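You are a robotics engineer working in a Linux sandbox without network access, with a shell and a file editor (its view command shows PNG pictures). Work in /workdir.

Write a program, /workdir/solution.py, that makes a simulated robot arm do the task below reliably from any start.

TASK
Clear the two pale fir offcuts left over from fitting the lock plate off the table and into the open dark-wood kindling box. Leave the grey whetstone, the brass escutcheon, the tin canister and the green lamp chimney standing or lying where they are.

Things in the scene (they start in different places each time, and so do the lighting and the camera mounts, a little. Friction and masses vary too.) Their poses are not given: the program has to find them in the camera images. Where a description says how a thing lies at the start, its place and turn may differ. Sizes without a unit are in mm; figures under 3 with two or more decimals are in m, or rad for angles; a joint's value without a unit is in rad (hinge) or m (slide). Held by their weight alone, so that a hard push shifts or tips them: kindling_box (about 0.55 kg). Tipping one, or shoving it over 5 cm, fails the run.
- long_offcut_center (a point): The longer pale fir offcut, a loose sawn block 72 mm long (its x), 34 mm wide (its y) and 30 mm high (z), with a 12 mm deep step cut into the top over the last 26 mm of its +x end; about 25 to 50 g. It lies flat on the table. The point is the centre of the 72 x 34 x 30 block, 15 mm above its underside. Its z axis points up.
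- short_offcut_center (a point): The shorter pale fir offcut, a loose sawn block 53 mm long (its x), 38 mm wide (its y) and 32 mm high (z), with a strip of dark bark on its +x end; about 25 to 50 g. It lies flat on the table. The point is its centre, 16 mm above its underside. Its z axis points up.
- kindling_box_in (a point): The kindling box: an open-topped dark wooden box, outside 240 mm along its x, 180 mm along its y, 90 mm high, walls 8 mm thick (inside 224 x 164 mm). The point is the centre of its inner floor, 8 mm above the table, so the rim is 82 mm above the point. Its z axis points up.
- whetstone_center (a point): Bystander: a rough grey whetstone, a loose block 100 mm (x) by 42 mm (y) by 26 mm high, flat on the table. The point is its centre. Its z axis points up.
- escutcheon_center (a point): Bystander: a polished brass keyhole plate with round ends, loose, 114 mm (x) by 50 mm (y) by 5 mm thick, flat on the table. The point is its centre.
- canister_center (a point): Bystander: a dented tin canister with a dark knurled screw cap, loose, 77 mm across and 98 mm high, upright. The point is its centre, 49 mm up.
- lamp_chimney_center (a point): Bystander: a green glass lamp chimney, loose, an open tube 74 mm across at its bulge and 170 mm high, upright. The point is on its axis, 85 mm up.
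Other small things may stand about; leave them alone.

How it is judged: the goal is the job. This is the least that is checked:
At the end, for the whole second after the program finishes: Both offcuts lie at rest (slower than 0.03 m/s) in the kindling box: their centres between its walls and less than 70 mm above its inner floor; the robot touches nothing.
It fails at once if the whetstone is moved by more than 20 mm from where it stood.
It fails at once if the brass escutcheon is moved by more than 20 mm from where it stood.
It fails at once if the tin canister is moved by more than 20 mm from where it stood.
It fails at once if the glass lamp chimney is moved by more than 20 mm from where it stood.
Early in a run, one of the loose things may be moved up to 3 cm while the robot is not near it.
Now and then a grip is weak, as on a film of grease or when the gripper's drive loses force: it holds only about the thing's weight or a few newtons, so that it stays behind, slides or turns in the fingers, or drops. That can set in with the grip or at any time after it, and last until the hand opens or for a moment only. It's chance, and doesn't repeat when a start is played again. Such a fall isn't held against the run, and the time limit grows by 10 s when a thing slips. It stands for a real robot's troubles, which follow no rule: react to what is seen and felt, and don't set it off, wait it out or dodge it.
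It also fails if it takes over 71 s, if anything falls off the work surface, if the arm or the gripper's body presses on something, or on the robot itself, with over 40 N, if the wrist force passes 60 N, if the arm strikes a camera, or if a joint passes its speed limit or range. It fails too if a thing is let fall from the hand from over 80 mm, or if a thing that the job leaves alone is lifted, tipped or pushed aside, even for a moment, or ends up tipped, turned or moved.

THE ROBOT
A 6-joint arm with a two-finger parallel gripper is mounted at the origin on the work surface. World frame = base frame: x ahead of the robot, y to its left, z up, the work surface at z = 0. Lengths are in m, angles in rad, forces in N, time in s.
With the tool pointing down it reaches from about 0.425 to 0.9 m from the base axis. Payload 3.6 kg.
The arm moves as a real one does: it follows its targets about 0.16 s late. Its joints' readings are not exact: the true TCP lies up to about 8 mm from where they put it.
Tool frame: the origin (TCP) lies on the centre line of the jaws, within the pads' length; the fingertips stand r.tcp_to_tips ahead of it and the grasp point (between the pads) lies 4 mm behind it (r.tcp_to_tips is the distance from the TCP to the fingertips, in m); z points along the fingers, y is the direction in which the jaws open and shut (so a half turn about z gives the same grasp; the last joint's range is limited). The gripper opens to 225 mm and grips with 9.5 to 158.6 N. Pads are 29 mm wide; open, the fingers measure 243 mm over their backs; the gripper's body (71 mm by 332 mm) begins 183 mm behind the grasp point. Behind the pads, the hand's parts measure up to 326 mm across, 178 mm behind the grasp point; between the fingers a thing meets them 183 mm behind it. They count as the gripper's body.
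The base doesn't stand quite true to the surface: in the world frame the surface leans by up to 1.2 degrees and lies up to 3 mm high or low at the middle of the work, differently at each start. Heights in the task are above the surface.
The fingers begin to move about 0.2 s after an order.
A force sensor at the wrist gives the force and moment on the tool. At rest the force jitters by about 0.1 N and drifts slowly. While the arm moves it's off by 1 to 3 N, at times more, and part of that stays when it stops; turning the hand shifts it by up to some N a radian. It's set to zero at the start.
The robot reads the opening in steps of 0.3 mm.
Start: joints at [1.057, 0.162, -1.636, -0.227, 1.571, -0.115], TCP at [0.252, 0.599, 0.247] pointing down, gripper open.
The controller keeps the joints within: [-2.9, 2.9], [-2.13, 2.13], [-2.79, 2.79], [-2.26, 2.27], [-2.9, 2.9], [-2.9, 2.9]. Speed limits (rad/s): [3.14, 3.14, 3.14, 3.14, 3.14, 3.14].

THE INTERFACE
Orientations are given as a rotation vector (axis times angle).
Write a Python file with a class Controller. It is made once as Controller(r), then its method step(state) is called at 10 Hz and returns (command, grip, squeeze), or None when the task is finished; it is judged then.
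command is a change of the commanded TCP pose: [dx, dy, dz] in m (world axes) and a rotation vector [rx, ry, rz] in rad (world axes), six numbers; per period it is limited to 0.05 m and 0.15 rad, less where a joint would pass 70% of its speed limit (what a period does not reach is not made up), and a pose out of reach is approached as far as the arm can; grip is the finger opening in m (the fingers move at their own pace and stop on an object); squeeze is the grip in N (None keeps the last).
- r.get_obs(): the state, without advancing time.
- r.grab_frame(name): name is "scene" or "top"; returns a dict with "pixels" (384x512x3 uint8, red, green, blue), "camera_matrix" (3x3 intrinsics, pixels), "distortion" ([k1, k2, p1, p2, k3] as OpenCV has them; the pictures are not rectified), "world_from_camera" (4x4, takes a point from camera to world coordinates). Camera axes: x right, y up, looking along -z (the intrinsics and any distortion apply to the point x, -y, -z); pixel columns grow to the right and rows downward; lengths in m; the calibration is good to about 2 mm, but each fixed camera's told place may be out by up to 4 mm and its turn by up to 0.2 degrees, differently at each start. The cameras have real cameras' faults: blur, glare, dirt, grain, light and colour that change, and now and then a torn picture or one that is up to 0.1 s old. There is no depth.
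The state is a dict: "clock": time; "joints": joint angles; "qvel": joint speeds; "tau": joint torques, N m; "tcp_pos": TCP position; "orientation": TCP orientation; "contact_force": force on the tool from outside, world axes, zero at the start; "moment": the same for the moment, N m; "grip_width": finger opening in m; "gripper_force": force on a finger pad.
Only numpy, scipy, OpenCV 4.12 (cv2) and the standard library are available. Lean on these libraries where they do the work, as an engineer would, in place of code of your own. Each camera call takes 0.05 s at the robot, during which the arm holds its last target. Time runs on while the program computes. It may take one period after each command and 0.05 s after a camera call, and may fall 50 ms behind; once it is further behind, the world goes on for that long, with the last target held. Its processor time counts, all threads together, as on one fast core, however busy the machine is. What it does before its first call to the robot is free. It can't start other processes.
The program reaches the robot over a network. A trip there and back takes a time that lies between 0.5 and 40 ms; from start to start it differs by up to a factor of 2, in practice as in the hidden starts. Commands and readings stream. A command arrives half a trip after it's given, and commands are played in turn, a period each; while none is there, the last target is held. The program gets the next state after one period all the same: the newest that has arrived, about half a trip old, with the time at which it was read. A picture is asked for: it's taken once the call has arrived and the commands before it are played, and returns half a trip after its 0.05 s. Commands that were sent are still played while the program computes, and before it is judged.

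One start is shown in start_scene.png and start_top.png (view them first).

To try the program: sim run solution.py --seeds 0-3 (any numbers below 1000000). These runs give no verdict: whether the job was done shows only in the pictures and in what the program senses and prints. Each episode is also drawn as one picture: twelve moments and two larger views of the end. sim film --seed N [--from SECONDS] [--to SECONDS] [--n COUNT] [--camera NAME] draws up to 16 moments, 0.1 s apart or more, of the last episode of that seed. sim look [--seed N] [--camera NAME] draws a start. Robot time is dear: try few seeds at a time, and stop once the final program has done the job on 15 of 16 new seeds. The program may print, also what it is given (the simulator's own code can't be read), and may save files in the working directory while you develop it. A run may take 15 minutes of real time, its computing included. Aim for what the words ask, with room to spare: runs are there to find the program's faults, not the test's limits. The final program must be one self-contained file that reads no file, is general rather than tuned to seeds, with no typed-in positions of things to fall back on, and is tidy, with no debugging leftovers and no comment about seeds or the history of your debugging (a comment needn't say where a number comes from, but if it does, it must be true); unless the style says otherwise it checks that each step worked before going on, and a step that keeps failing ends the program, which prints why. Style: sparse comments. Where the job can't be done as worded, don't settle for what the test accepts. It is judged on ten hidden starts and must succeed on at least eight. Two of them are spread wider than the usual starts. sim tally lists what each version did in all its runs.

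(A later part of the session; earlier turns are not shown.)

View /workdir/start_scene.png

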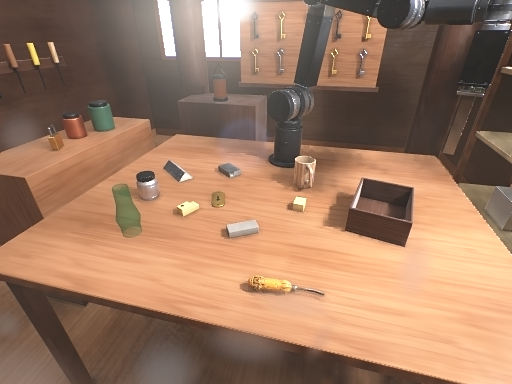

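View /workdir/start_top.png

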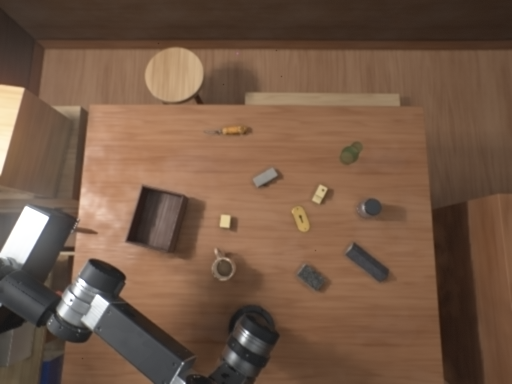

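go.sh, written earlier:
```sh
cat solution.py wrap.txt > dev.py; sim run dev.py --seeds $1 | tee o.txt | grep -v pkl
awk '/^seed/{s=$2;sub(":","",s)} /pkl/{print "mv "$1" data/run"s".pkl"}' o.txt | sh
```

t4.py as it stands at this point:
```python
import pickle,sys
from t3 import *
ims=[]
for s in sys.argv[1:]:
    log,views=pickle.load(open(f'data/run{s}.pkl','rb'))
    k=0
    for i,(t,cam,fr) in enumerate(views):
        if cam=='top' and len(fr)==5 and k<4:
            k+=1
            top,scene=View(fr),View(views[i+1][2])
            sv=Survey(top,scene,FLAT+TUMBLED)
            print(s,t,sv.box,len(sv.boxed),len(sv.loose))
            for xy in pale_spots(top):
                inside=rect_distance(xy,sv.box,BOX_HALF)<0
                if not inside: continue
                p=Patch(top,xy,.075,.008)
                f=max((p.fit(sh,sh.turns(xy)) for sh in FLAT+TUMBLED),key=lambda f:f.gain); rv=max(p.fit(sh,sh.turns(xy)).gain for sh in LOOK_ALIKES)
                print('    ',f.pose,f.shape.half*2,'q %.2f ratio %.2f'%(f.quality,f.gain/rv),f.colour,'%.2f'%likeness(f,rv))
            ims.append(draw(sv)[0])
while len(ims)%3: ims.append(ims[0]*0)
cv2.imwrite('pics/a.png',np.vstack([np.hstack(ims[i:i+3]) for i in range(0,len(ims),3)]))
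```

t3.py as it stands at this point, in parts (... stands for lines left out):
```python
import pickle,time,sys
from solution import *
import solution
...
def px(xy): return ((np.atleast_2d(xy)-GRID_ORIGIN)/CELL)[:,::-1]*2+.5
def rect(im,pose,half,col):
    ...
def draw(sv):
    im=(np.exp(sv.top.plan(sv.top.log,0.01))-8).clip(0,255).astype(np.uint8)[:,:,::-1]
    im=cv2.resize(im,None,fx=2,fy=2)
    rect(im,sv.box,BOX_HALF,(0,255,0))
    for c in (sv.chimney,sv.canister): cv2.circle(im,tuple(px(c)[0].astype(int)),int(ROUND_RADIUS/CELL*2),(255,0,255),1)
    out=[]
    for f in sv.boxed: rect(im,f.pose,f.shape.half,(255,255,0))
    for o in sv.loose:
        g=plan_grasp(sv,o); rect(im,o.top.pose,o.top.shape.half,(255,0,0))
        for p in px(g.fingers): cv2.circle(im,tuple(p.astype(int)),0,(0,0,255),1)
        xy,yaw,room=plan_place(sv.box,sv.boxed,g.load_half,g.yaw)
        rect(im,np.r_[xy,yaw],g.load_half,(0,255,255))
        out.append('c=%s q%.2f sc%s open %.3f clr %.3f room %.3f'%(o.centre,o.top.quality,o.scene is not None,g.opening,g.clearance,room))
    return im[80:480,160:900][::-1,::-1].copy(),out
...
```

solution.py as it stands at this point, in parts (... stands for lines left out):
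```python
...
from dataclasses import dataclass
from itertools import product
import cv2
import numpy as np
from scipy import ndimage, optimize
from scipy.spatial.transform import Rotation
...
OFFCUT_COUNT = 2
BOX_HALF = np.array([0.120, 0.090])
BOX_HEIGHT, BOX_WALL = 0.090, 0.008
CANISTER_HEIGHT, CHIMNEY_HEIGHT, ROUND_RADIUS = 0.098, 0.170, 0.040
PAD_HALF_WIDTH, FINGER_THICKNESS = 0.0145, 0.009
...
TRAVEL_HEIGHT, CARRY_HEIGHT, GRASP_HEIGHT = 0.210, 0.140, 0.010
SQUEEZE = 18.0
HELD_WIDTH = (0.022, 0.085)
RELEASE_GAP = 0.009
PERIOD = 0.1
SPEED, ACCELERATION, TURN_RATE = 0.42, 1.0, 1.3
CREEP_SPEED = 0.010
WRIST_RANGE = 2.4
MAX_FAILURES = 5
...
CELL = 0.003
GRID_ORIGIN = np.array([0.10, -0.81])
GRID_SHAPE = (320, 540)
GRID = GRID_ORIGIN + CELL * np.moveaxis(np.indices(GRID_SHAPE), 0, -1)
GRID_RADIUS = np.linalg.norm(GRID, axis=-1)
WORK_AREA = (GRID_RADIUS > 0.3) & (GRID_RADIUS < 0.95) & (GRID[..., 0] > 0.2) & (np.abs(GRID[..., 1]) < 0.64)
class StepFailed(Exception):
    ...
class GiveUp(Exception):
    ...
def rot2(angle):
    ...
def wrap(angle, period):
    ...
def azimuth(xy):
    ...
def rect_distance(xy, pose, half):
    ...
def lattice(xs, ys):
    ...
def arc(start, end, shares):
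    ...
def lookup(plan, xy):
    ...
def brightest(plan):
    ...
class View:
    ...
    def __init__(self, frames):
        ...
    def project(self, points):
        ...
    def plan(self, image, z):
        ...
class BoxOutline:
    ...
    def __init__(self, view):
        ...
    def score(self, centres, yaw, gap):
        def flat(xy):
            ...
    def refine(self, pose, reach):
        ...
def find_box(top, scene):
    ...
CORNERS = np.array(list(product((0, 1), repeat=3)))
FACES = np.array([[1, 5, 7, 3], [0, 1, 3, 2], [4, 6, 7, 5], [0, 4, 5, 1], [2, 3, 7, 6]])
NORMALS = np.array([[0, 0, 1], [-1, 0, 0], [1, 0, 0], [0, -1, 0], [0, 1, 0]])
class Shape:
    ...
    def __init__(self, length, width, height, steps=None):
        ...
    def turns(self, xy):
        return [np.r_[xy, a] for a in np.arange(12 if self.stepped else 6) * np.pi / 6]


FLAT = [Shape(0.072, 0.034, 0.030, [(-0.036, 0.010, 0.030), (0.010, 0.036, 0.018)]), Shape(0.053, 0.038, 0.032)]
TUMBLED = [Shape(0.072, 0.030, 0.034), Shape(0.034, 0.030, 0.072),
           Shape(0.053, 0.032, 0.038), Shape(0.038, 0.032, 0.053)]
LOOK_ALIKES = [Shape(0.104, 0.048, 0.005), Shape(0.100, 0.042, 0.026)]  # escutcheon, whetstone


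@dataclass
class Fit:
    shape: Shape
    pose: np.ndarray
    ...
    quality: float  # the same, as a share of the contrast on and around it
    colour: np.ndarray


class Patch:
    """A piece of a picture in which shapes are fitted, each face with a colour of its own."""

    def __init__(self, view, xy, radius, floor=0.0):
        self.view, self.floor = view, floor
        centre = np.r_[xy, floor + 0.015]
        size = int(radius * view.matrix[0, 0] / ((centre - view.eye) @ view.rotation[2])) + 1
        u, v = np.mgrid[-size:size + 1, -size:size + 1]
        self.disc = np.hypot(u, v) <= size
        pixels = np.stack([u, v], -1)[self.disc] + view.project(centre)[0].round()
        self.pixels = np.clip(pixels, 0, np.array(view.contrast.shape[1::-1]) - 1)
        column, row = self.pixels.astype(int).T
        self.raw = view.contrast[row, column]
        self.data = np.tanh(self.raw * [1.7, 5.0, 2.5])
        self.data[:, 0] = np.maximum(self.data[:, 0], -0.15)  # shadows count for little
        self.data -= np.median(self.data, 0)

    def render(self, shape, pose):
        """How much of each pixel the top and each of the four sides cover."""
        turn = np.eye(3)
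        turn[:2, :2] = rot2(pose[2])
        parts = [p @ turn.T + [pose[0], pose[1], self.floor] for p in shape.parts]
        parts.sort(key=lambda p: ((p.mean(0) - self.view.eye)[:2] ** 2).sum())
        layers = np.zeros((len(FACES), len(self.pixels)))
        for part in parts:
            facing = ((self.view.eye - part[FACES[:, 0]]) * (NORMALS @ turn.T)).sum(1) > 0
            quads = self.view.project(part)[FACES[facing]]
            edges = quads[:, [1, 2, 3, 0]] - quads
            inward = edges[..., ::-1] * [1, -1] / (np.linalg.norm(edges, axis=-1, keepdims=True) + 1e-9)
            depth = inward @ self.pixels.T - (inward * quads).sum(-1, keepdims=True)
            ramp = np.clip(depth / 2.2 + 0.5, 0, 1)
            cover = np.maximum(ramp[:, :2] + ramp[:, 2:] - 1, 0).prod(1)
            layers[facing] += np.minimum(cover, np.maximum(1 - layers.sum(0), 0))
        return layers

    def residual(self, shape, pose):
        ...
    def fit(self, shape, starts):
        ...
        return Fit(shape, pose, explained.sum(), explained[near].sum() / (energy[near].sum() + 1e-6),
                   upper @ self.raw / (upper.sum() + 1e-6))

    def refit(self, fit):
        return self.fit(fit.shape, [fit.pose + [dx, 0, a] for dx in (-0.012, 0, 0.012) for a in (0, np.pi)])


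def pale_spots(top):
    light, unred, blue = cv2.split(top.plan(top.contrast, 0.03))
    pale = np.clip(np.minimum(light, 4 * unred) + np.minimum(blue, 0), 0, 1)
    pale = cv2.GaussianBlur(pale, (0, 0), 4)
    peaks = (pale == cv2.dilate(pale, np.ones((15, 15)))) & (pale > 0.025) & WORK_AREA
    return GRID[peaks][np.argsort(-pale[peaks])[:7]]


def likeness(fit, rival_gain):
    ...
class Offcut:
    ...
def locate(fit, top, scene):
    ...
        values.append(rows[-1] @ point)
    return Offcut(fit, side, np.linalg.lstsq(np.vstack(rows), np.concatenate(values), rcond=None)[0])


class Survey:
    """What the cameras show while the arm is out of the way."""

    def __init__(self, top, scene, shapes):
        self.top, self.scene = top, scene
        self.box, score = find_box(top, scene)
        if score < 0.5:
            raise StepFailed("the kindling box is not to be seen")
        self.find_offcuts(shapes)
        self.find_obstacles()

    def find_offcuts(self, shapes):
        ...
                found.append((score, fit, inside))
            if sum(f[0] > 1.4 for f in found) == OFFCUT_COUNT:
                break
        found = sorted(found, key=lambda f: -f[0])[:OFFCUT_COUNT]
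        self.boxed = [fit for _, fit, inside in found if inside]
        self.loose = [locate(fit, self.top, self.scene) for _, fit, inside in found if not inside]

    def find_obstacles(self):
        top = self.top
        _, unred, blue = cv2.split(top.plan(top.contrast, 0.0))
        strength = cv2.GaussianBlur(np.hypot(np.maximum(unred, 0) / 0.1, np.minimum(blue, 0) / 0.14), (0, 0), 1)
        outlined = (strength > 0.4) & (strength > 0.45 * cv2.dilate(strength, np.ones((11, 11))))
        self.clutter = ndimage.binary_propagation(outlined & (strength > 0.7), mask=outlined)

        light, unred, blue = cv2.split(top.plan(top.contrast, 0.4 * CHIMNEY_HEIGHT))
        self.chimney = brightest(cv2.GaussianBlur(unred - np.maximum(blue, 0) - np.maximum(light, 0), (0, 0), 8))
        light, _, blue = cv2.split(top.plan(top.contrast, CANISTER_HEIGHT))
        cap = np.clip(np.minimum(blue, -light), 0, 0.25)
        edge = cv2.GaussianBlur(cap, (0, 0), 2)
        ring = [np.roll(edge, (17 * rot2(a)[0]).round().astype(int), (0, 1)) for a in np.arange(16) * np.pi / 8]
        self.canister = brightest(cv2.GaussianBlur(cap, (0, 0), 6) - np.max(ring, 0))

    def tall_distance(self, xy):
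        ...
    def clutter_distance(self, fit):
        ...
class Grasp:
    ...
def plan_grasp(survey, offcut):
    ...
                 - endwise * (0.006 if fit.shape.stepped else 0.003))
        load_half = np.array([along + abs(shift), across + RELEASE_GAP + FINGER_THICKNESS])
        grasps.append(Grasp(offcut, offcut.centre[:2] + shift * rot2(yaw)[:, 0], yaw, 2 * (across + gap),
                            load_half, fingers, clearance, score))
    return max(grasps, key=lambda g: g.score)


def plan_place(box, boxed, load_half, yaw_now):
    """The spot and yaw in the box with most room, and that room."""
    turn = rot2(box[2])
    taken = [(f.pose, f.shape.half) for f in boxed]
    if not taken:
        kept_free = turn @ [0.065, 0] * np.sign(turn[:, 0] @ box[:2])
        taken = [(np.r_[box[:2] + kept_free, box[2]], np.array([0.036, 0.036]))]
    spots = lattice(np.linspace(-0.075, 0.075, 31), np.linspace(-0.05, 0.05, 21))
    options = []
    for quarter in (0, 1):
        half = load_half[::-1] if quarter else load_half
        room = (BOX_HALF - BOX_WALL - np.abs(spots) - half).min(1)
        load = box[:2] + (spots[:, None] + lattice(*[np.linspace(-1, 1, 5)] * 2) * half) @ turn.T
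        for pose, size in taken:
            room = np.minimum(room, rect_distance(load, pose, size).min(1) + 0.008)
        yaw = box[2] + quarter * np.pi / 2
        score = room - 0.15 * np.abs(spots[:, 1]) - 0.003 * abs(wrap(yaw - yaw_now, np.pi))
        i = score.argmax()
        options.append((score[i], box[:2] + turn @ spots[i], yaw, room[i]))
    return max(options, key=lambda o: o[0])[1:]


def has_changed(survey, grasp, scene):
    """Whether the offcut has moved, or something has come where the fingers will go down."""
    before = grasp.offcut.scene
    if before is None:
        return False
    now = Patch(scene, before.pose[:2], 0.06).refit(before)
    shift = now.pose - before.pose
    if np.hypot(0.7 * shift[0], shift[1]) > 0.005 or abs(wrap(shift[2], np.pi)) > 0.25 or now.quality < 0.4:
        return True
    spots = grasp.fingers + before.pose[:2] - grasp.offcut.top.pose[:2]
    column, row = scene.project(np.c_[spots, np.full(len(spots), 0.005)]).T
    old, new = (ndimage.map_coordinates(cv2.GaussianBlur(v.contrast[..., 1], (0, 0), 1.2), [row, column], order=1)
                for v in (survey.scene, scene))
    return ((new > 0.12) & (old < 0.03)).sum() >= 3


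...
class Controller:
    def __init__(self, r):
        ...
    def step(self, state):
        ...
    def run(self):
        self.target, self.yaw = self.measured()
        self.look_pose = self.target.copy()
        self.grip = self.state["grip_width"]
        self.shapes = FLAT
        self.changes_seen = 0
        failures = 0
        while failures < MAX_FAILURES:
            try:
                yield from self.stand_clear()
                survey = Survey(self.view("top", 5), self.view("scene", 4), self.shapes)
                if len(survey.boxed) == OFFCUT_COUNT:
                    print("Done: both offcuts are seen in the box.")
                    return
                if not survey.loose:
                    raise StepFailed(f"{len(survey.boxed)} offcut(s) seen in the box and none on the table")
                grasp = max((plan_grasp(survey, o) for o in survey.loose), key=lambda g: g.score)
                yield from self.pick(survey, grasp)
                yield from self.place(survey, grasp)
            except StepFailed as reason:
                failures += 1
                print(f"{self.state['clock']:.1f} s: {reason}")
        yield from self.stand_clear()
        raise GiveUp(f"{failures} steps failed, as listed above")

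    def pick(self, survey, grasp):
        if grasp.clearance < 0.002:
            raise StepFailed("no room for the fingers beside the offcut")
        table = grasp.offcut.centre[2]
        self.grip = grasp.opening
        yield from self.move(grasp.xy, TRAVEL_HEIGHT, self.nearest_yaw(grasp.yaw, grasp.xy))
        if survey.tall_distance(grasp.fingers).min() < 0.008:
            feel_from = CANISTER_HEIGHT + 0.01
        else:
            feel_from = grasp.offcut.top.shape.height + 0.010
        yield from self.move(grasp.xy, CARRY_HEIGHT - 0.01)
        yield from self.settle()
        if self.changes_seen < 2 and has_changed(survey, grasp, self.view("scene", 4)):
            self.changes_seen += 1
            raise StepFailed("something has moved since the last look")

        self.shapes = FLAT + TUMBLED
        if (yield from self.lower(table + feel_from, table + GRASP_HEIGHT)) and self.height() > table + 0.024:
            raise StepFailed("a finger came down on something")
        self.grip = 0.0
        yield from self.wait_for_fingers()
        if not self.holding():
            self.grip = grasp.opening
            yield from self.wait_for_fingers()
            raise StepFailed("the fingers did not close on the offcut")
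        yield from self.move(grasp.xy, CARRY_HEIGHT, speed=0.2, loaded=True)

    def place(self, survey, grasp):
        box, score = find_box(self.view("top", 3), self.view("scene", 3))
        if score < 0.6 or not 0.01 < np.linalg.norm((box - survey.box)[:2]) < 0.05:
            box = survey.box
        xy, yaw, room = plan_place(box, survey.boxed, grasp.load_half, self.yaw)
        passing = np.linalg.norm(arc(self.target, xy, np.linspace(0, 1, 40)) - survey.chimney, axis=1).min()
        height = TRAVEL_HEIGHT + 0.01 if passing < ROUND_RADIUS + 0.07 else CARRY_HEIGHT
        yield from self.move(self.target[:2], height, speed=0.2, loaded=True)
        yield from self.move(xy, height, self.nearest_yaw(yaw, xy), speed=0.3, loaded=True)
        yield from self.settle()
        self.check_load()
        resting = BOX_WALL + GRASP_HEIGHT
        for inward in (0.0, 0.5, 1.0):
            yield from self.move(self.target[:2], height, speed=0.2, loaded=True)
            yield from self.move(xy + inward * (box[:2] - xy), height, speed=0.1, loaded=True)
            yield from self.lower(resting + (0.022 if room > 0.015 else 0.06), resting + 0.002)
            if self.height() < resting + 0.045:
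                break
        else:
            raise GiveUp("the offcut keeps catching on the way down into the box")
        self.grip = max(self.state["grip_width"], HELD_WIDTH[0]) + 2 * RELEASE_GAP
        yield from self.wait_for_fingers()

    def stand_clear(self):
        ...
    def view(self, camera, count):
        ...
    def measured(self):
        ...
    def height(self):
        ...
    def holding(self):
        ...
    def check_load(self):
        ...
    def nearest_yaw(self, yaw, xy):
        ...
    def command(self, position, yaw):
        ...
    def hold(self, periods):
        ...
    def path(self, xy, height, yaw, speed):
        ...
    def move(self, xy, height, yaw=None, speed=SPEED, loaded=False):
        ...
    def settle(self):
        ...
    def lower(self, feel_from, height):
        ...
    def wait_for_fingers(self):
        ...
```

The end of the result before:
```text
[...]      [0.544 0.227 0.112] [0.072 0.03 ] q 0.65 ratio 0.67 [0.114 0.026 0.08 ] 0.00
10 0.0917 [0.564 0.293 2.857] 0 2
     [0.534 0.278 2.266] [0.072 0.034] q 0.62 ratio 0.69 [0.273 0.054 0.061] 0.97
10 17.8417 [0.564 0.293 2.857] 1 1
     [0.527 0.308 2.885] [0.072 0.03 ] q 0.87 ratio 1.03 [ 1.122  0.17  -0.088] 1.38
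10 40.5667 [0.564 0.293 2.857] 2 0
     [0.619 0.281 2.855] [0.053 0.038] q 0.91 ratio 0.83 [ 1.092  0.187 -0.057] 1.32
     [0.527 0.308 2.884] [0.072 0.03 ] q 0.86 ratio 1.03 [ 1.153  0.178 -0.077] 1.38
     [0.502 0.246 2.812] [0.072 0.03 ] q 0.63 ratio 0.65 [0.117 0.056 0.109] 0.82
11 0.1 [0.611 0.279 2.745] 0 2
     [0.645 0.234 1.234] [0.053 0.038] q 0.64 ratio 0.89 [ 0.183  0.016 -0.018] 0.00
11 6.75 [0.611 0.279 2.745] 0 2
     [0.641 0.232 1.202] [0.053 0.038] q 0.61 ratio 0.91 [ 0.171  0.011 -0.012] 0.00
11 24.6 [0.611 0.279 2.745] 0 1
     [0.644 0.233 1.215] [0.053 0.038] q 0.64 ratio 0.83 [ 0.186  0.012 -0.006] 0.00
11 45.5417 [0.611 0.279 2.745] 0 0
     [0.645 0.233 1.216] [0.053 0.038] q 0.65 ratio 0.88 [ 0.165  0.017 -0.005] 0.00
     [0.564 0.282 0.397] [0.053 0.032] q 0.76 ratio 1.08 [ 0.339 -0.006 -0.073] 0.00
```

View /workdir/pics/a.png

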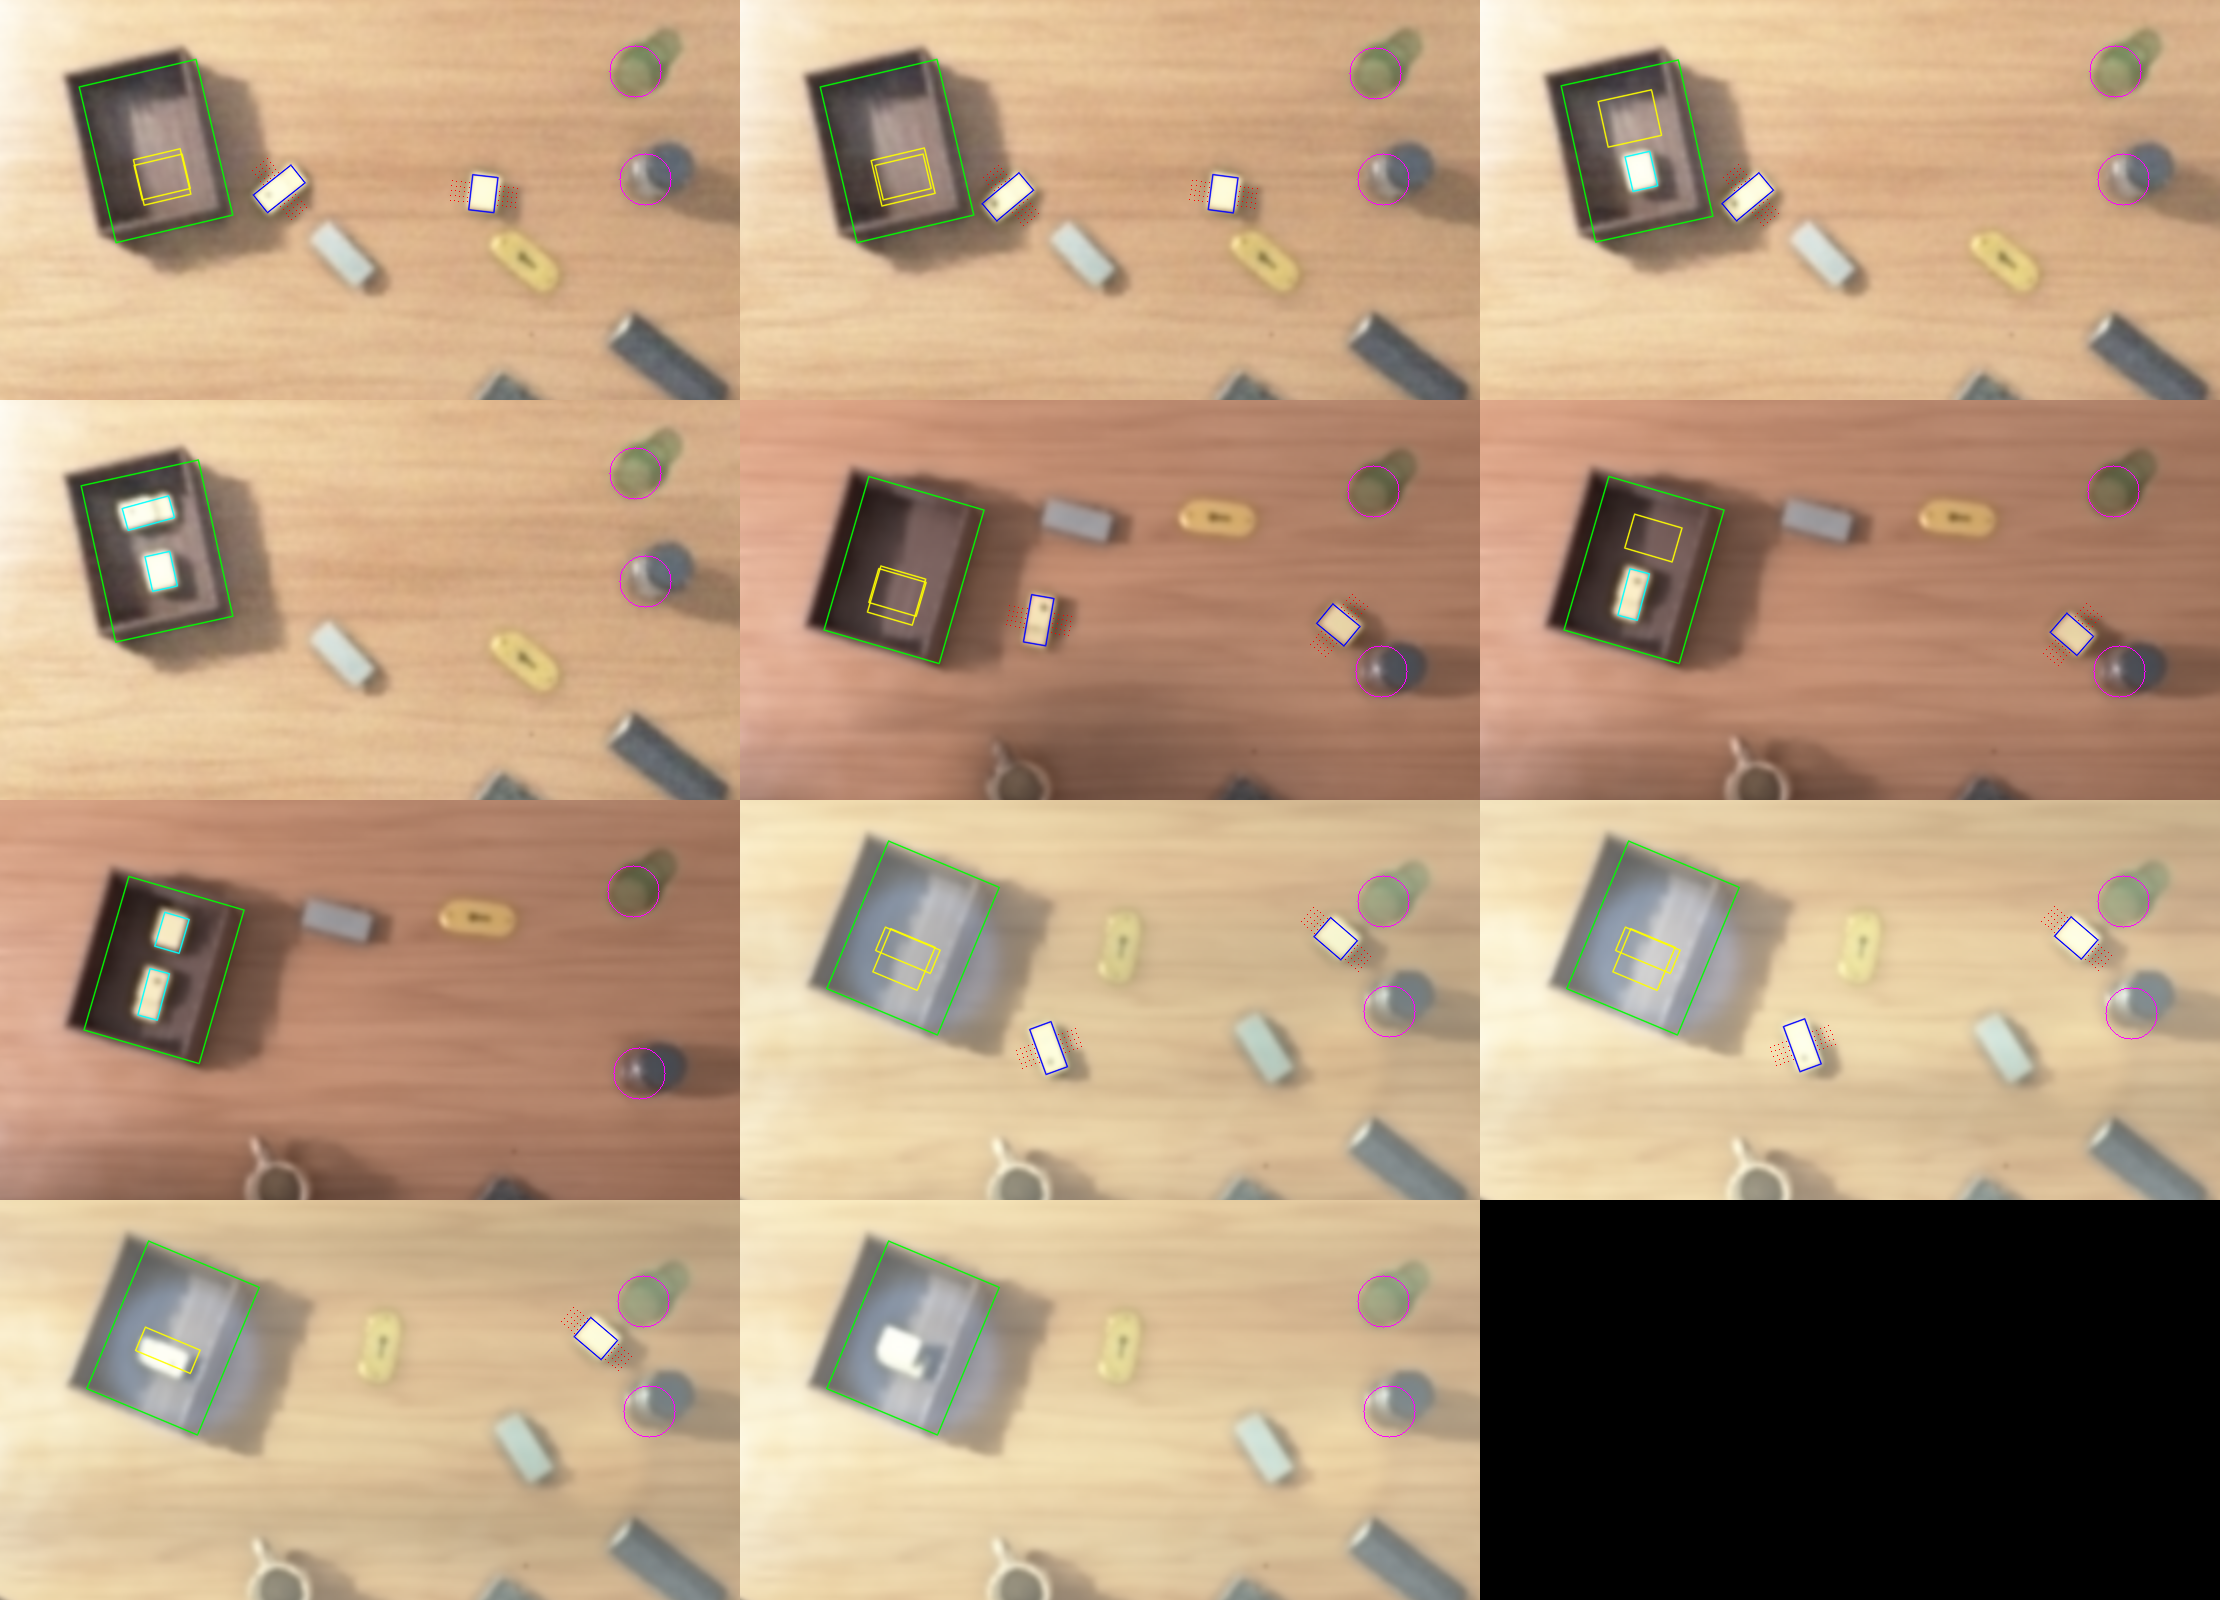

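```bash
cd /workdir; python3 - <<'E'
s=open('solution.py').read()
def rep(a,b):
    global s
    assert s.count(a)==1,a
    s=s.replace(a,b)
a=s.index('    def __init__(self, top, scene, shapes):');b=s.index('    def find_obstacles')
s=s[:a]+'''    def __init__(self, top, scene, shapes, first=None):
        self.top, self.scene = top, scene
        self.box, score = find_box(top, scene)
        if score < 0.5:
            raise StepFailed("the kindling box is not to be seen")
        self.find_contents(first or self)
        self.find_offcuts(shapes)
        self.find_obstacles()

    def find_contents(self, first):
        """Finds what has become lighter in the box since the first survey, when it was empty."""
        self.box[2] = first.box[2] + wrap(self.box[2] - first.box[2], np.pi)
        axes = [np.arange(-h, h, CELL) for h in BOX_HALF - BOX_WALL]
        cells = self.box[:2] + np.stack(np.meshgrid(*axes), -1) @ rot2(self.box[2]).T
        self.box_picture = lookup(self.top.plan(self.top.log, 0.035)[..., 1], cells)
        rise = self.box_picture - first.box_picture
        rise = cv2.GaussianBlur(rise - np.median(rise), (0, 0), 1)
        pale = (rise > 0.18) & (self.box_picture > np.median(self.box_picture) + 0.2)
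        shine = np.exp(self.box_picture) - np.exp(np.median(self.box_picture))
        pale &= shine > 0.45 * ndimage.maximum_filter(shine * pale, 7)
        labels, _ = ndimage.label(ndimage.binary_opening(pale, np.ones((5, 5))))
        areas = np.bincount(labels.ravel())[1:] * CELL ** 2
        self.contents = cells[labels > 0]
        self.boxed = int((areas > 0.0007).sum() + (areas > 0.0038).sum())

    def find_offcuts(self, shapes):
        found = []
        for xy in pale_spots(self.top, WORK_AREA & (rect_distance(GRID, self.box, BOX_HALF) > 0)):
            if any(rect_distance(xy, f.pose, f.shape.half) < 0.006 for _, f in found):
                continue
            patch = Patch(self.top, xy, 0.075)
            fit = max((patch.fit(s, s.turns(xy)) for s in shapes), key=lambda f: f.gain)
            rival_gain = max(patch.fit(s, s.turns(xy)).gain for s in LOOK_ALIKES)
            found.append((likeness(fit, rival_gain), fit))
            if self.boxed + sum(score > SURE for score, _ in found) >= OFFCUT_COUNT:
                break
        found.sort(key=lambda f: -f[0])
        self.loose = [locate(fit, self.top, self.scene) for rank, (score, fit) in enumerate(found)
                      if score > (LIKELY if rank + self.boxed < OFFCUT_COUNT else SURE)]

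'''+s[b:]
rep('def pale_spots(top):','def pale_spots(top, area):')
rep('(pale > 0.025) & WORK_AREA','(pale > 0.025) & area')
rep('''LOOK_ALIKES = [''','''LIKELY, SURE = 1.27, 1.40  # levels of likeness
LOOK_ALIKES = [''')
rep('''radius, floor=0.0):
        self.view, self.floor = view, floor
        centre = np.r_[xy, floor + 0.015]''','''radius):
        self.view = view
        centre = np.r_[xy, 0.015]''')
rep('[pose[0], pose[1], self.floor]','[pose[0], pose[1], 0]')
a=s.index('def plan_place');b=s.index('def has_changed')
s=s[:a]+'''def footprint(xy, yaw, half):
    return xy + lattice(*[np.linspace(-1, 1, 5)] * 2) * half @ rot2(yaw).T


def plan_place(box, taken, load_half, yaw_now):
    """The spot and yaw in the box with most room from the walls and the taken points, and that room."""
    turn = rot2(box[2])
    if not len(taken):
        far_end = box[:2] + 0.065 * turn[:, 0] * np.sign(turn[:, 0] @ box[:2])
        taken = footprint(far_end, box[2], 0.036)
    taken = (taken - box[:2]) @ turn
    spots = lattice(np.linspace(-0.075, 0.075, 31), np.linspace(-0.05, 0.05, 21))
    options = []
    for quarter in (0, 1):
        half = load_half[::-1] if quarter else load_half
        room = np.minimum((BOX_HALF - BOX_WALL - np.abs(spots) - half).min(1),
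                          rect_distance(taken - spots[:, None], np.zeros(3), half).min(1) + 0.005)
        yaw = box[2] + quarter * np.pi / 2
        score = room - 0.15 * np.abs(spots[:, 1]) - 0.003 * abs(wrap(yaw - yaw_now, np.pi))
        i = score.argmax()
        options.append((score[i], box[:2] + turn @ spots[i], yaw, room[i]))
    return max(options, key=lambda o: o[0])[1:]


'''+s[b:]
a=s.index('        self.shapes = FLAT\n');b=s.index('    def pick(')
s=s[:a]+'''        self.set_down = np.empty((0, 2))
        self.changes_seen = 0
        first, failures = None, 0
        while failures < MAX_FAILURES:
            try:
                yield from self.stand_clear()
                shapes = FLAT + TUMBLED if failures > self.changes_seen else FLAT
                survey = Survey(self.view("top", 5), self.view("scene", 4), shapes, first)
                first = first or survey
                if survey.loose:
                    grasps = [plan_grasp(survey, o) for o in survey.loose]
                    grasp = max(grasps, key=lambda g: g.score - 0.01 * (g.offcut.scene is None))
                    yield from self.pick(survey, grasp)
                    yield from self.place(survey, grasp)
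                elif survey.boxed >= OFFCUT_COUNT:
                    print("Done: both offcuts are seen in the box.")
                    return
                else:
                    raise StepFailed(f"{survey.boxed} offcut(s) seen in the box and none on the table")
            except StepFailed as reason:
                failures += 1
                print(f"{self.state['clock']:.1f} s: {reason}")
        yield from self.stand_clear()
        raise GiveUp(f"{failures} steps failed, as listed above")

'''+s[b:]
rep('''
        self.shapes = FLAT + TUMBLED
''','\n')
rep('''        xy, yaw, room = plan_place(box, survey.boxed, grasp.load_half, self.yaw)
''','''        taken = survey.contents if survey.boxed else self.set_down
        xy, yaw, room = plan_place(box, taken, grasp.load_half, self.yaw)
''')
rep('''        self.grip = max(self.state["grip_width"], HELD_WIDTH[0]) + 2 * RELEASE_GAP
        yield from self.wait_for_fingers()
''','''        self.set_down = footprint(self.target[:2], self.yaw, grasp.load_half)
        width = max(self.state["grip_width"], HELD_WIDTH[0])
        self.grip = width + 2 * RELEASE_GAP
        yield from self.wait_for_fingers()
        if self.state["grip_width"] < width + 0.004:
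            raise GiveUp("the fingers do not open in the box")
''')
rep('''abs(wrap(shift[2], np.pi)) > 0.25 or now.quality < 0.4:
        return True''','''abs(wrap(shift[2], np.pi)) > 0.25:
        return True
    if now.quality < before.quality - 0.3:
        return True''')
open('solution.py','w').write(s)
w=open('wrap.txt').read().replace('len(sv.boxed)','sv.boxed');open('wrap.txt','w').write(w)
t=open('t3.py').read().replace('len(sv.boxed)','sv.boxed').replace("for f in sv.boxed: rect(im,f.pose,f.shape.half,(255,255,0))","for p in px(sv.contents): cv2.circle(im,tuple(p.astype(int)),0,(255,0,0),1)").replace('sv.box,sv.boxed','sv.box,sv.contents');open('t3.py','w').write(t)
E
cat > t4.py <<'E'
import pickle,sys
from t3 import *
ims=[]
for s in sys.argv[1:]:
    log,views=pickle.load(open(f'data/run{s}.pkl','rb'))
    k=0;first=None;fail=False
    for i,(t,cam,fr) in enumerate(views):
        if cam=='top' and len(fr)==5 and k<5:
            k+=1
            top,scene=View(fr),View(views[i+1][2])
            sv=Survey(top,scene,FLAT+TUMBLED if k>3 else FLAT,first); first=first or sv
            print(s,t,sv.box,sv.boxed,len(sv.loose),len(sv.contents)*9)
            im=draw(sv)[0];cv2.putText(im,f'{s} t={t:.0f}',(5,20),0,.7,(255,255,255),2);ims.append(cv2.resize(im,None,fx=.66,fy=.66,interpolation=cv2.INTER_AREA))
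            if sv.loose and i+2<len(views):
                now=View(views[i+2][2])
                for o in sv.loose:
                    if o.scene:
                        n=Patch(now,o.scene.pose[:2],.06).refit(o.scene);d=n.pose-o.scene.pose;d[2]=wrap(d[2],np.pi)
                        print('     recheck',o.centre,d,'%.2f %.2f'%(o.scene.quality,n.quality),has_changed(sv,plan_grasp(sv,o),now))
while len(ims)%4: ims.append(ims[0]*0)
cv2.imwrite('pics/a.png',np.vstack([np.hstack(ims[i:i+4]) for i in range(0,len(ims),4)]))
E
python3 t3.py | cut -c1-150; python3 t4.py 9 10 11
```

View /workdir/pics/a.png

```text
0 | 1.06 | 0 | c=[0.613 0.009 0.003] q0.93 scTrue open 0.080 clr 0.062 room 0.045 | c=[0.464 0.055 0.003] q0.89 scTrue open 0.076 clr 0.073 room 0.037
1 | 1.07 | 0 | c=[ 0.445  0.072 -0.001] q0.92 scTrue open 0.080 clr 0.048 room 0.045 | c=[ 0.449 -0.263 -0.001] q0.90 scTrue open 0.076 clr 0.073 room
2 | 0.57 | 0 | c=[ 0.623 -0.217  0.   ] q0.92 scTrue open 0.076 clr 0.083 room 0.037 | c=[0.524 0.001 0.001] q0.92 scTrue open 0.080 clr 0.055 room 0.
3 | 0.77 | 0 | c=[ 0.51  -0.219 -0.003] q0.93 scTrue open 0.080 clr 0.033 room 0.045 | c=[ 0.507  0.045 -0.   ] q0.89 scTrue open 0.076 clr 0.058 room
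4 | 0.59 | 0 | c=[ 0.425 -0.198  0.005] q0.92 scTrue open 0.080 clr 0.146 room 0.045 | c=[ 0.638 -0.28   0.003] q0.90 scTrue open 0.076 clr 0.034 room
5 | 0.97 | 0 | c=[ 0.611 -0.287 -0.002] q0.94 scTrue open 0.080 clr 0.093 room 0.045 | c=[ 0.581 -0.096  0.   ] q0.91 scTrue open 0.076 clr 0.086 room
6 | 0.87 | 0 | c=[ 0.577 -0.209  0.   ] q0.93 scTrue open 0.070 clr 0.023 room 0.037 | c=[0.491 0.016 0.001] q0.92 scTrue open 0.080 clr 0.054 room 0.
7 | 0.83 | 0 | c=[ 0.523 -0.047  0.   ] q0.92 scTrue open 0.080 clr 0.041 room 0.045 | c=[ 0.522 -0.195  0.   ] q0.91 scTrue open 0.076 clr 0.069 room
8 | 0.63 | 0 | c=[ 0.587 -0.349 -0.001] q0.95 scTrue open 0.080 clr 0.033 room 0.045 | c=[ 0.424  0.022 -0.001] q0.92 scTrue open 0.076 clr 0.076 room
9 | 0.83 | 0 | c=[0.535 0.116 0.002] q0.93 scTrue open 0.076 clr 0.035 room 0.037 | c=[ 0.527 -0.187  0.001] q0.93 scTrue open 0.080 clr 0.035 room 0.
10 | 0.91 | 0 | c=[ 0.483 -0.361 -0.001] q0.94 scTrue open 0.080 clr 0.039 room 0.045 | c=[ 0.488  0.089 -0.   ] q0.92 scTrue open 0.076 clr 0.065 roo
11 | 0.97 | 0 | c=[ 0.613 -0.36  -0.001] q0.95 scTrue open 0.095 clr 0.032 room 0.037 | c=[ 0.448  0.072 -0.002] q0.90 scTrue open 0.076 clr 0.089 roo
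12 | 0.96 | 0 | c=[ 0.498 -0.241  0.001] q0.94 scTrue open 0.080 clr 0.039 room 0.045 | c=[ 0.516  0.125 -0.001] q0.90 scTrue open 0.076 clr 0.025 roo
13 | 0.85 | 0 | c=[ 0.629 -0.121  0.002] q0.94 scTrue open 0.080 clr 0.128 room 0.045 | c=[ 0.611 -0.319  0.002] q0.94 scTrue open 0.076 clr 0.053 roo
14 | 0.98 | 0 | c=[0.534 0.047 0.   ] q0.91 scTrue open 0.076 clr 0.038 room 0.037 | c=[ 0.51  -0.066  0.   ] q0.91 scTrue open 0.080 clr 0.037 room 0
15 | 1.03 | 0 | c=[ 0.619 -0.045 -0.002] q0.93 scTrue open 0.080 clr 0.048 room 0.045 | c=[ 0.383 -0.378 -0.005] q0.91 scTrue open 0.076 clr 0.051 roo
16 | 0.89 | 0 | c=[ 0.487 -0.244 -0.001] q0.96 scTrue open 0.095 clr 0.029 room 0.037 | c=[ 0.605 -0.138 -0.001] q0.93 scTrue open 0.076 clr 0.034 roo
17 | 0.63 | 0 | c=[ 0.353 -0.295 -0.004] q0.94 scTrue open 0.080 clr 0.076 room 0.045 | c=[ 0.462  0.031 -0.001] q0.93 scTrue open 0.076 clr 0.054 roo
18 | 0.52 | 0 | c=[ 0.531 -0.333 -0.001] q0.95 scTrue open 0.080 clr 0.055 room 0.045 | c=[ 0.556 -0.076 -0.001] q0.91 scTrue open 0.076 clr 0.041 roo
19 | 0.59 | 0 | c=[ 0.613 -0.1    0.001] q0.94 scTrue open 0.080 clr 0.063 room 0.045 | c=[ 0.431 -0.15   0.001] q0.92 scTrue open 0.076 clr 0.049 roo
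20 | 0.52 | 0 | c=[0.68  0.007 0.001] q0.91 scTrue open 0.080 clr 0.120 room 0.045 | c=[ 0.506 -0.114  0.   ] q0.91 scTrue open 0.076 clr 0.074 room 0
21 | 0.59 | 0 | c=[0.597 0.052 0.002] q0.93 scTrue open 0.080 clr 0.053 room 0.045 | c=[ 0.426 -0.142  0.003] q0.92 scTrue open 0.114 clr 0.044 room 0
22 | 0.65 | 0 | c=[ 0.425 -0.318 -0.001] q0.93 scTrue open 0.076 clr 0.044 room 0.037 | c=[ 0.556  0.012 -0.002] q0.92 scTrue open 0.080 clr 0.050 roo
23 | 0.50 | 0 | c=[ 0.634 -0.175  0.002] q0.93 scTrue open 0.080 clr 0.109 room 0.045 | c=[0.428 0.047 0.   ] q0.90 scTrue open 0.076 clr 0.079 room 0
9 0.1 [0.592 0.305 0.232] 0 2 0
     recheck [0.534 0.116 0.002] [-0.016  0.008  0.332] 0.85 0.57 True
     recheck [ 0.528 -0.187  0.001] [-0.    -0.    -0.001] 0.91 0.90 False
9 6.7833 [0.592 0.303 0.232] 0 2 0
     recheck [ 0.528 -0.187  0.001] [ 0.    -0.     0.004] 0.91 0.91 False
     recheck [0.523 0.138 0.   ] [ 0.001 -0.001  0.013] 0.72 0.69 False
9 26.5417 [0.592 0.303 0.217] 1 1 2457
     recheck [0.523 0.138 0.   ] [ 0.001 -0.     0.007] 0.72 0.64 False
9 45.35 [0.592 0.303 0.217] 2 0 5364
10 0.0917 [0.564 0.293 2.857] 0 2 0
     recheck [ 0.483 -0.361 -0.001] [-0.014  0.012 -0.019] 0.89 0.89 True
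     recheck [ 0.488  0.089 -0.   ] [ 0.002 -0.001  0.013] 0.83 0.75 False
10 17.8417 [0.564 0.293 2.857] 1 1 2862
     recheck [ 0.468 -0.351 -0.001] [-0.     0.    -0.004] 0.88 0.88 False
10 40.5667 [0.564 0.293 2.857] 2 0 5067
11 0.1 [0.611 0.279 2.745] 0 2 0
     recheck [ 0.613 -0.359 -0.001] [0. 0. 0.] 0.86 0.87 False
     recheck [ 0.448  0.072 -0.002] [ 0.004 -0.02  -0.006] 0.89 0.88 True
11 6.75 [0.611 0.279 2.745] 0 2 0
     recheck [ 0.614 -0.359 -0.001] [0. 0. 0.] 0.87 0.87 False
     recheck [ 0.453  0.052 -0.002] [0. 0. 0.] 0.89 0.89 False
11 24.6 [0.611 0.279 2.745] 1 1 2511
     recheck [ 0.614 -0.359 -0.001] [0. 0. 0.] 0.86 0.85 False
11 45.5417 [0.611 0.279 2.745] 1 0 2817
11 46.8833 [0.611 0.279 2.745] 1 0 2880
```

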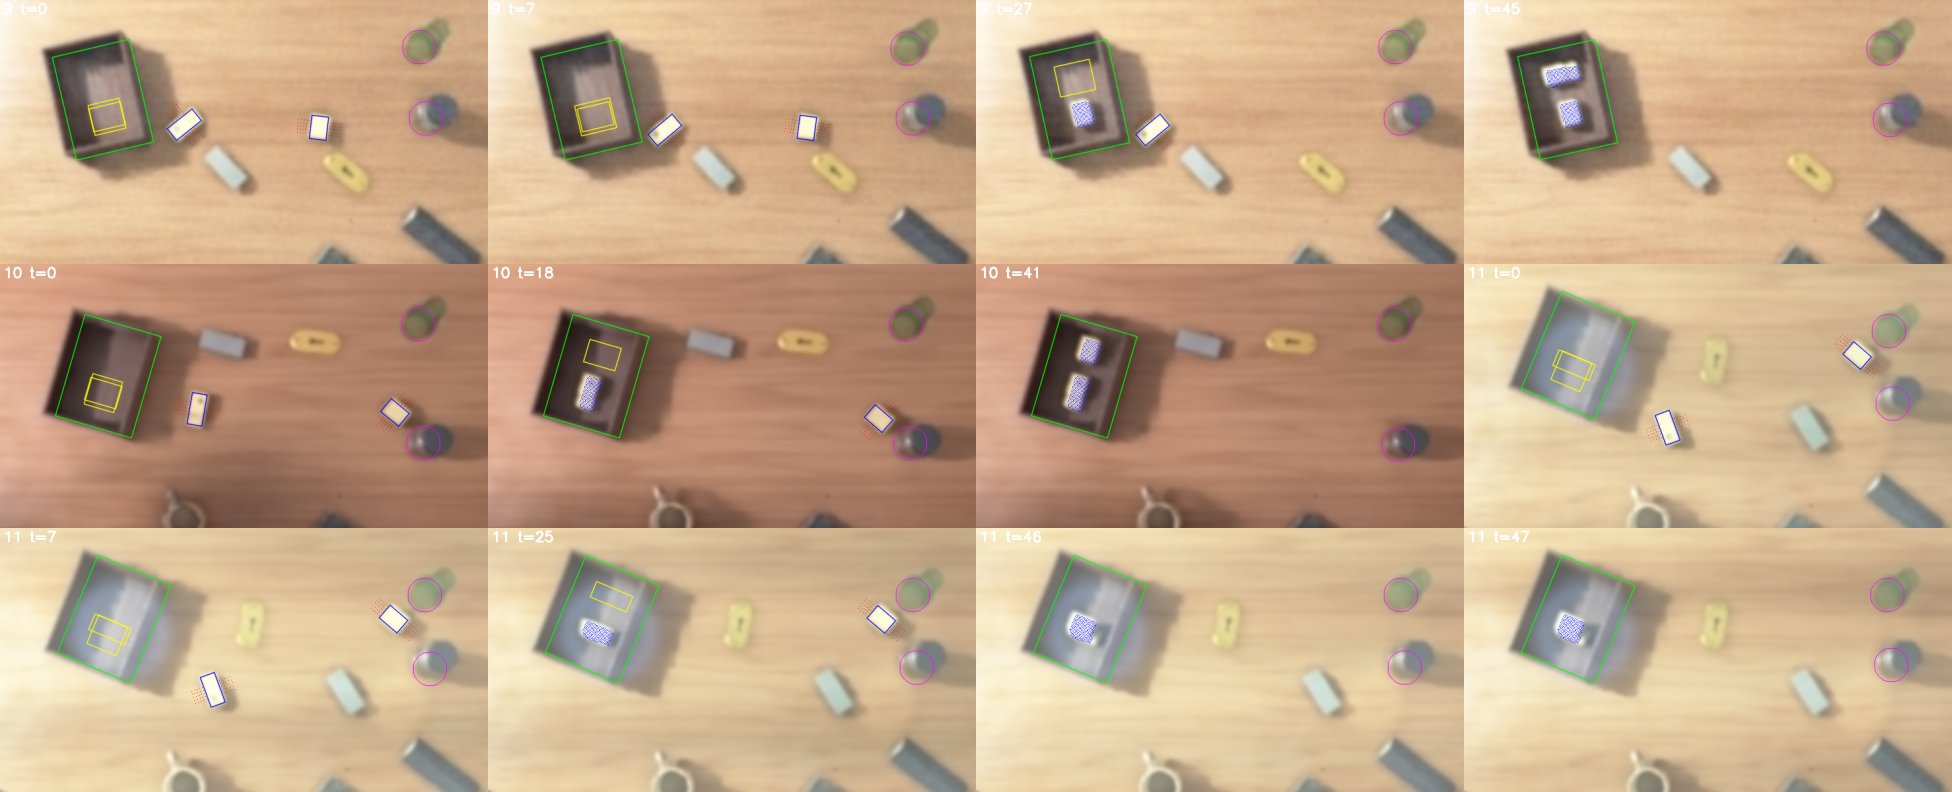

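```bash
cd /workdir; sed -i 's/areas > 0.0038/areas > 0.004/' solution.py; sh go.sh 4,15,17,21; python3 t4.py 4 15 17 21
```

View /workdir/pics/a.png

```text
seed 4: ran (41.66 s, 0.61 s of it while the program computed)
  peaks (forces smoothed over 0.04 s; joint_speed as a share of its limit): {'wrist_N': 11.42, 'joint_speed': 0.3}
  printed:
    0.1 pick [ 0.424 -0.198  0.005] half [0.0265 0.019 ] open 0.080 clr 0.147 boxed 0 loose 2 scene True
    9.1 lowered touch False h 0.0161 w 0.0801 f 0.0
    10.7 lifted w 0.0380 f 18.0
    16.8 lowered touch True h 0.0216 w 0.0380 f 18.0
    19.9 pick [ 0.628 -0.264  0.003] half [0.036 0.017] open 0.076 clr 0.052 boxed 1 loose 1 scene True
    28.8 lowered touch False h 0.0133 w 0.0761 f 0.0
    30.4 lifted w 0.0340 f 18.0
    36.4 lowered touch False h 0.0206 w 0.0340 f 18.0
    Done: both offcuts are seen in the box.
seed 15: ran (42.2 s, 0.73 s of it while the program computed)
  peaks (forces smoothed over 0.04 s; joint_speed as a share of its limit): {'wrist_N': 10.05, 'joint_speed': 0.31}
  printed:
    0.1 pick [ 0.619 -0.045 -0.002] half [0.0265 0.019 ] open 0.080 clr 0.051 boxed 0 loose 2 scene True
    8.9 lowered touch False h 0.0087 w 0.0801 f 0.0
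    10.5 lifted w 0.0380 f 17.9
    16.5 lowered touch True h 0.0222 w 0.0380 f 18.0
    19.3 pick [ 0.372 -0.401 -0.005] half [0.036 0.017] open 0.076 clr 0.062 boxed 1 loose 1 scene True
    28.6 lowered touch False h 0.0058 w 0.0761 f 0.0
    30.2 lifted w 0.0340 f 17.9
    37.1 lowered touch True h 0.0250 w 0.0337 f 18.0
    Done: both offcuts are seen in the box.
seed 17: ran (41.89 s, 0.73 s of it while the program computed)
  peaks (forces smoothed over 0.04 s; joint_speed as a share of its limit): {'wrist_N': 15.91, 'joint_speed': 0.4}
  printed:
    0.1 pick [ 0.353 -0.295 -0.004] half [0.0265 0.019 ] open 0.080 clr 0.075 boxed 0 loose 2 scene True
    9.4 lowered touch False h 0.0067 w 0.0801 f 0.0
    11.0 lifted w 0.0380 f 18.0
    17.3 lowered touch True h 0.0233 w 0.0380 f 18.0
    20.9 pick [ 0.462  0.031 -0.001] half [0.036 0.017] open 0.076 clr 0.075 boxed 1 loose 1 scene True
    29.3 lowered touch False h 0.0096 w 0.0761 f 0.0
    30.9 lifted w 0.0340 f 18.0
    36.2 lowered touch False h 0.0206 w 0.0340 f 18.0
    Done: both offcuts are seen in the box.
seed 21: ran (40.53 s, 1.12 s of it while the program computed)
  peaks (forces smoothed over 0.04 s; joint_speed as a share of its limit): {'wrist_N': 4.33, 'joint_speed': 0.4}
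  printed:
    0.1 pick [0.597 0.052 0.002] half [0.0265 0.019 ] open 0.080 clr 0.053 boxed 0 loose 2 scene True
    8.9 lowered touch False h 0.0129 w 0.0801 f 0.0
    10.5 lifted w 0.0380 f 18.0
    15.5 lowered touch False h 0.0206 w 0.0380 f 18.0
    18.7 pick [ 0.426 -0.142  0.003] half [0.036 0.017] open 0.114 clr 0.044 boxed 1 loose 1 scene True
    27.2 lowered touch False h 0.0139 w 0.1141 f 0.0
    28.8 lifted w 0.0721 f 18.0
    35.0 lowered touch False h 0.0206 w 0.0721 f 18.0
    Done: both offcuts are seen in the box.
seed 4 drawn, picture: /workdir/pics/film_32_4.png
seed 15 drawn, picture: /workdir/pics/film_32_15.png
seed 17 drawn, picture: /workdir/pics/film_32_17.png
seed 21 drawn, picture: /workdir/pics/film_32_21.png
4 run
4 0.1 [0.517 0.263 2.812] 0 2 0
     recheck [ 0.424 -0.198  0.005] [0.    0.    0.005] 0.91 0.92 False
     recheck [ 0.638 -0.28   0.003] [-0.009  0.016 -0.   ] 0.90 0.90 True
4 19.925 [0.517 0.263 2.812] 1 1 2142
     recheck [ 0.628 -0.264  0.003] [ 0.     0.    -0.001] 0.89 0.90 False
4 39.6583 [0.517 0.263 2.812] 2 0 4806
15 0.0917 [0.445 0.354 2.767] 0 2 0
     recheck [ 0.619 -0.045 -0.002] [-0.    -0.    -0.001] 0.92 0.91 False
     recheck [ 0.383 -0.378 -0.005] [-0.007 -0.011  0.647] 0.91 0.70 True
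15 19.2583 [0.445 0.354 2.767] 1 1 2232
     recheck [ 0.372 -0.401 -0.005] [-0.     0.    -0.018] 0.91 0.91 False
15 40.15 [0.444 0.354 2.767] 2 0 4950
17 0.1 [ 0.669  0.147 -0.09 ] 0 2 0
     recheck [ 0.353 -0.295 -0.004] [0.004 0.    0.11 ] 0.86 0.78 False
     recheck [ 0.462  0.031 -0.001] [ 0.002 -0.001 -0.013] 0.82 0.75 False
17 20.8583 [ 0.685  0.162 -0.105] 1 1 2421
     recheck [ 0.462  0.031 -0.001] [ 0.004 -0.     0.005] 0.90 0.70 False
17 39.9833 [ 0.682  0.162 -0.075] 2 0 5256
21 0.1 [0.591 0.264 2.797] 0 2 0
     recheck [0.597 0.052 0.002] [-0.    -0.     0.006] 0.87 0.87 False
     recheck [ 0.426 -0.142  0.003] [-0.     0.    -0.004] 0.91 0.91 False
21 18.7 [0.589 0.263 2.812] 1 1 2070
     recheck [ 0.426 -0.142  0.003] [-0.     0.    -0.004] 0.91 0.91 False
21 38.5417 [0.589 0.263 2.812] 2 0 4653
```

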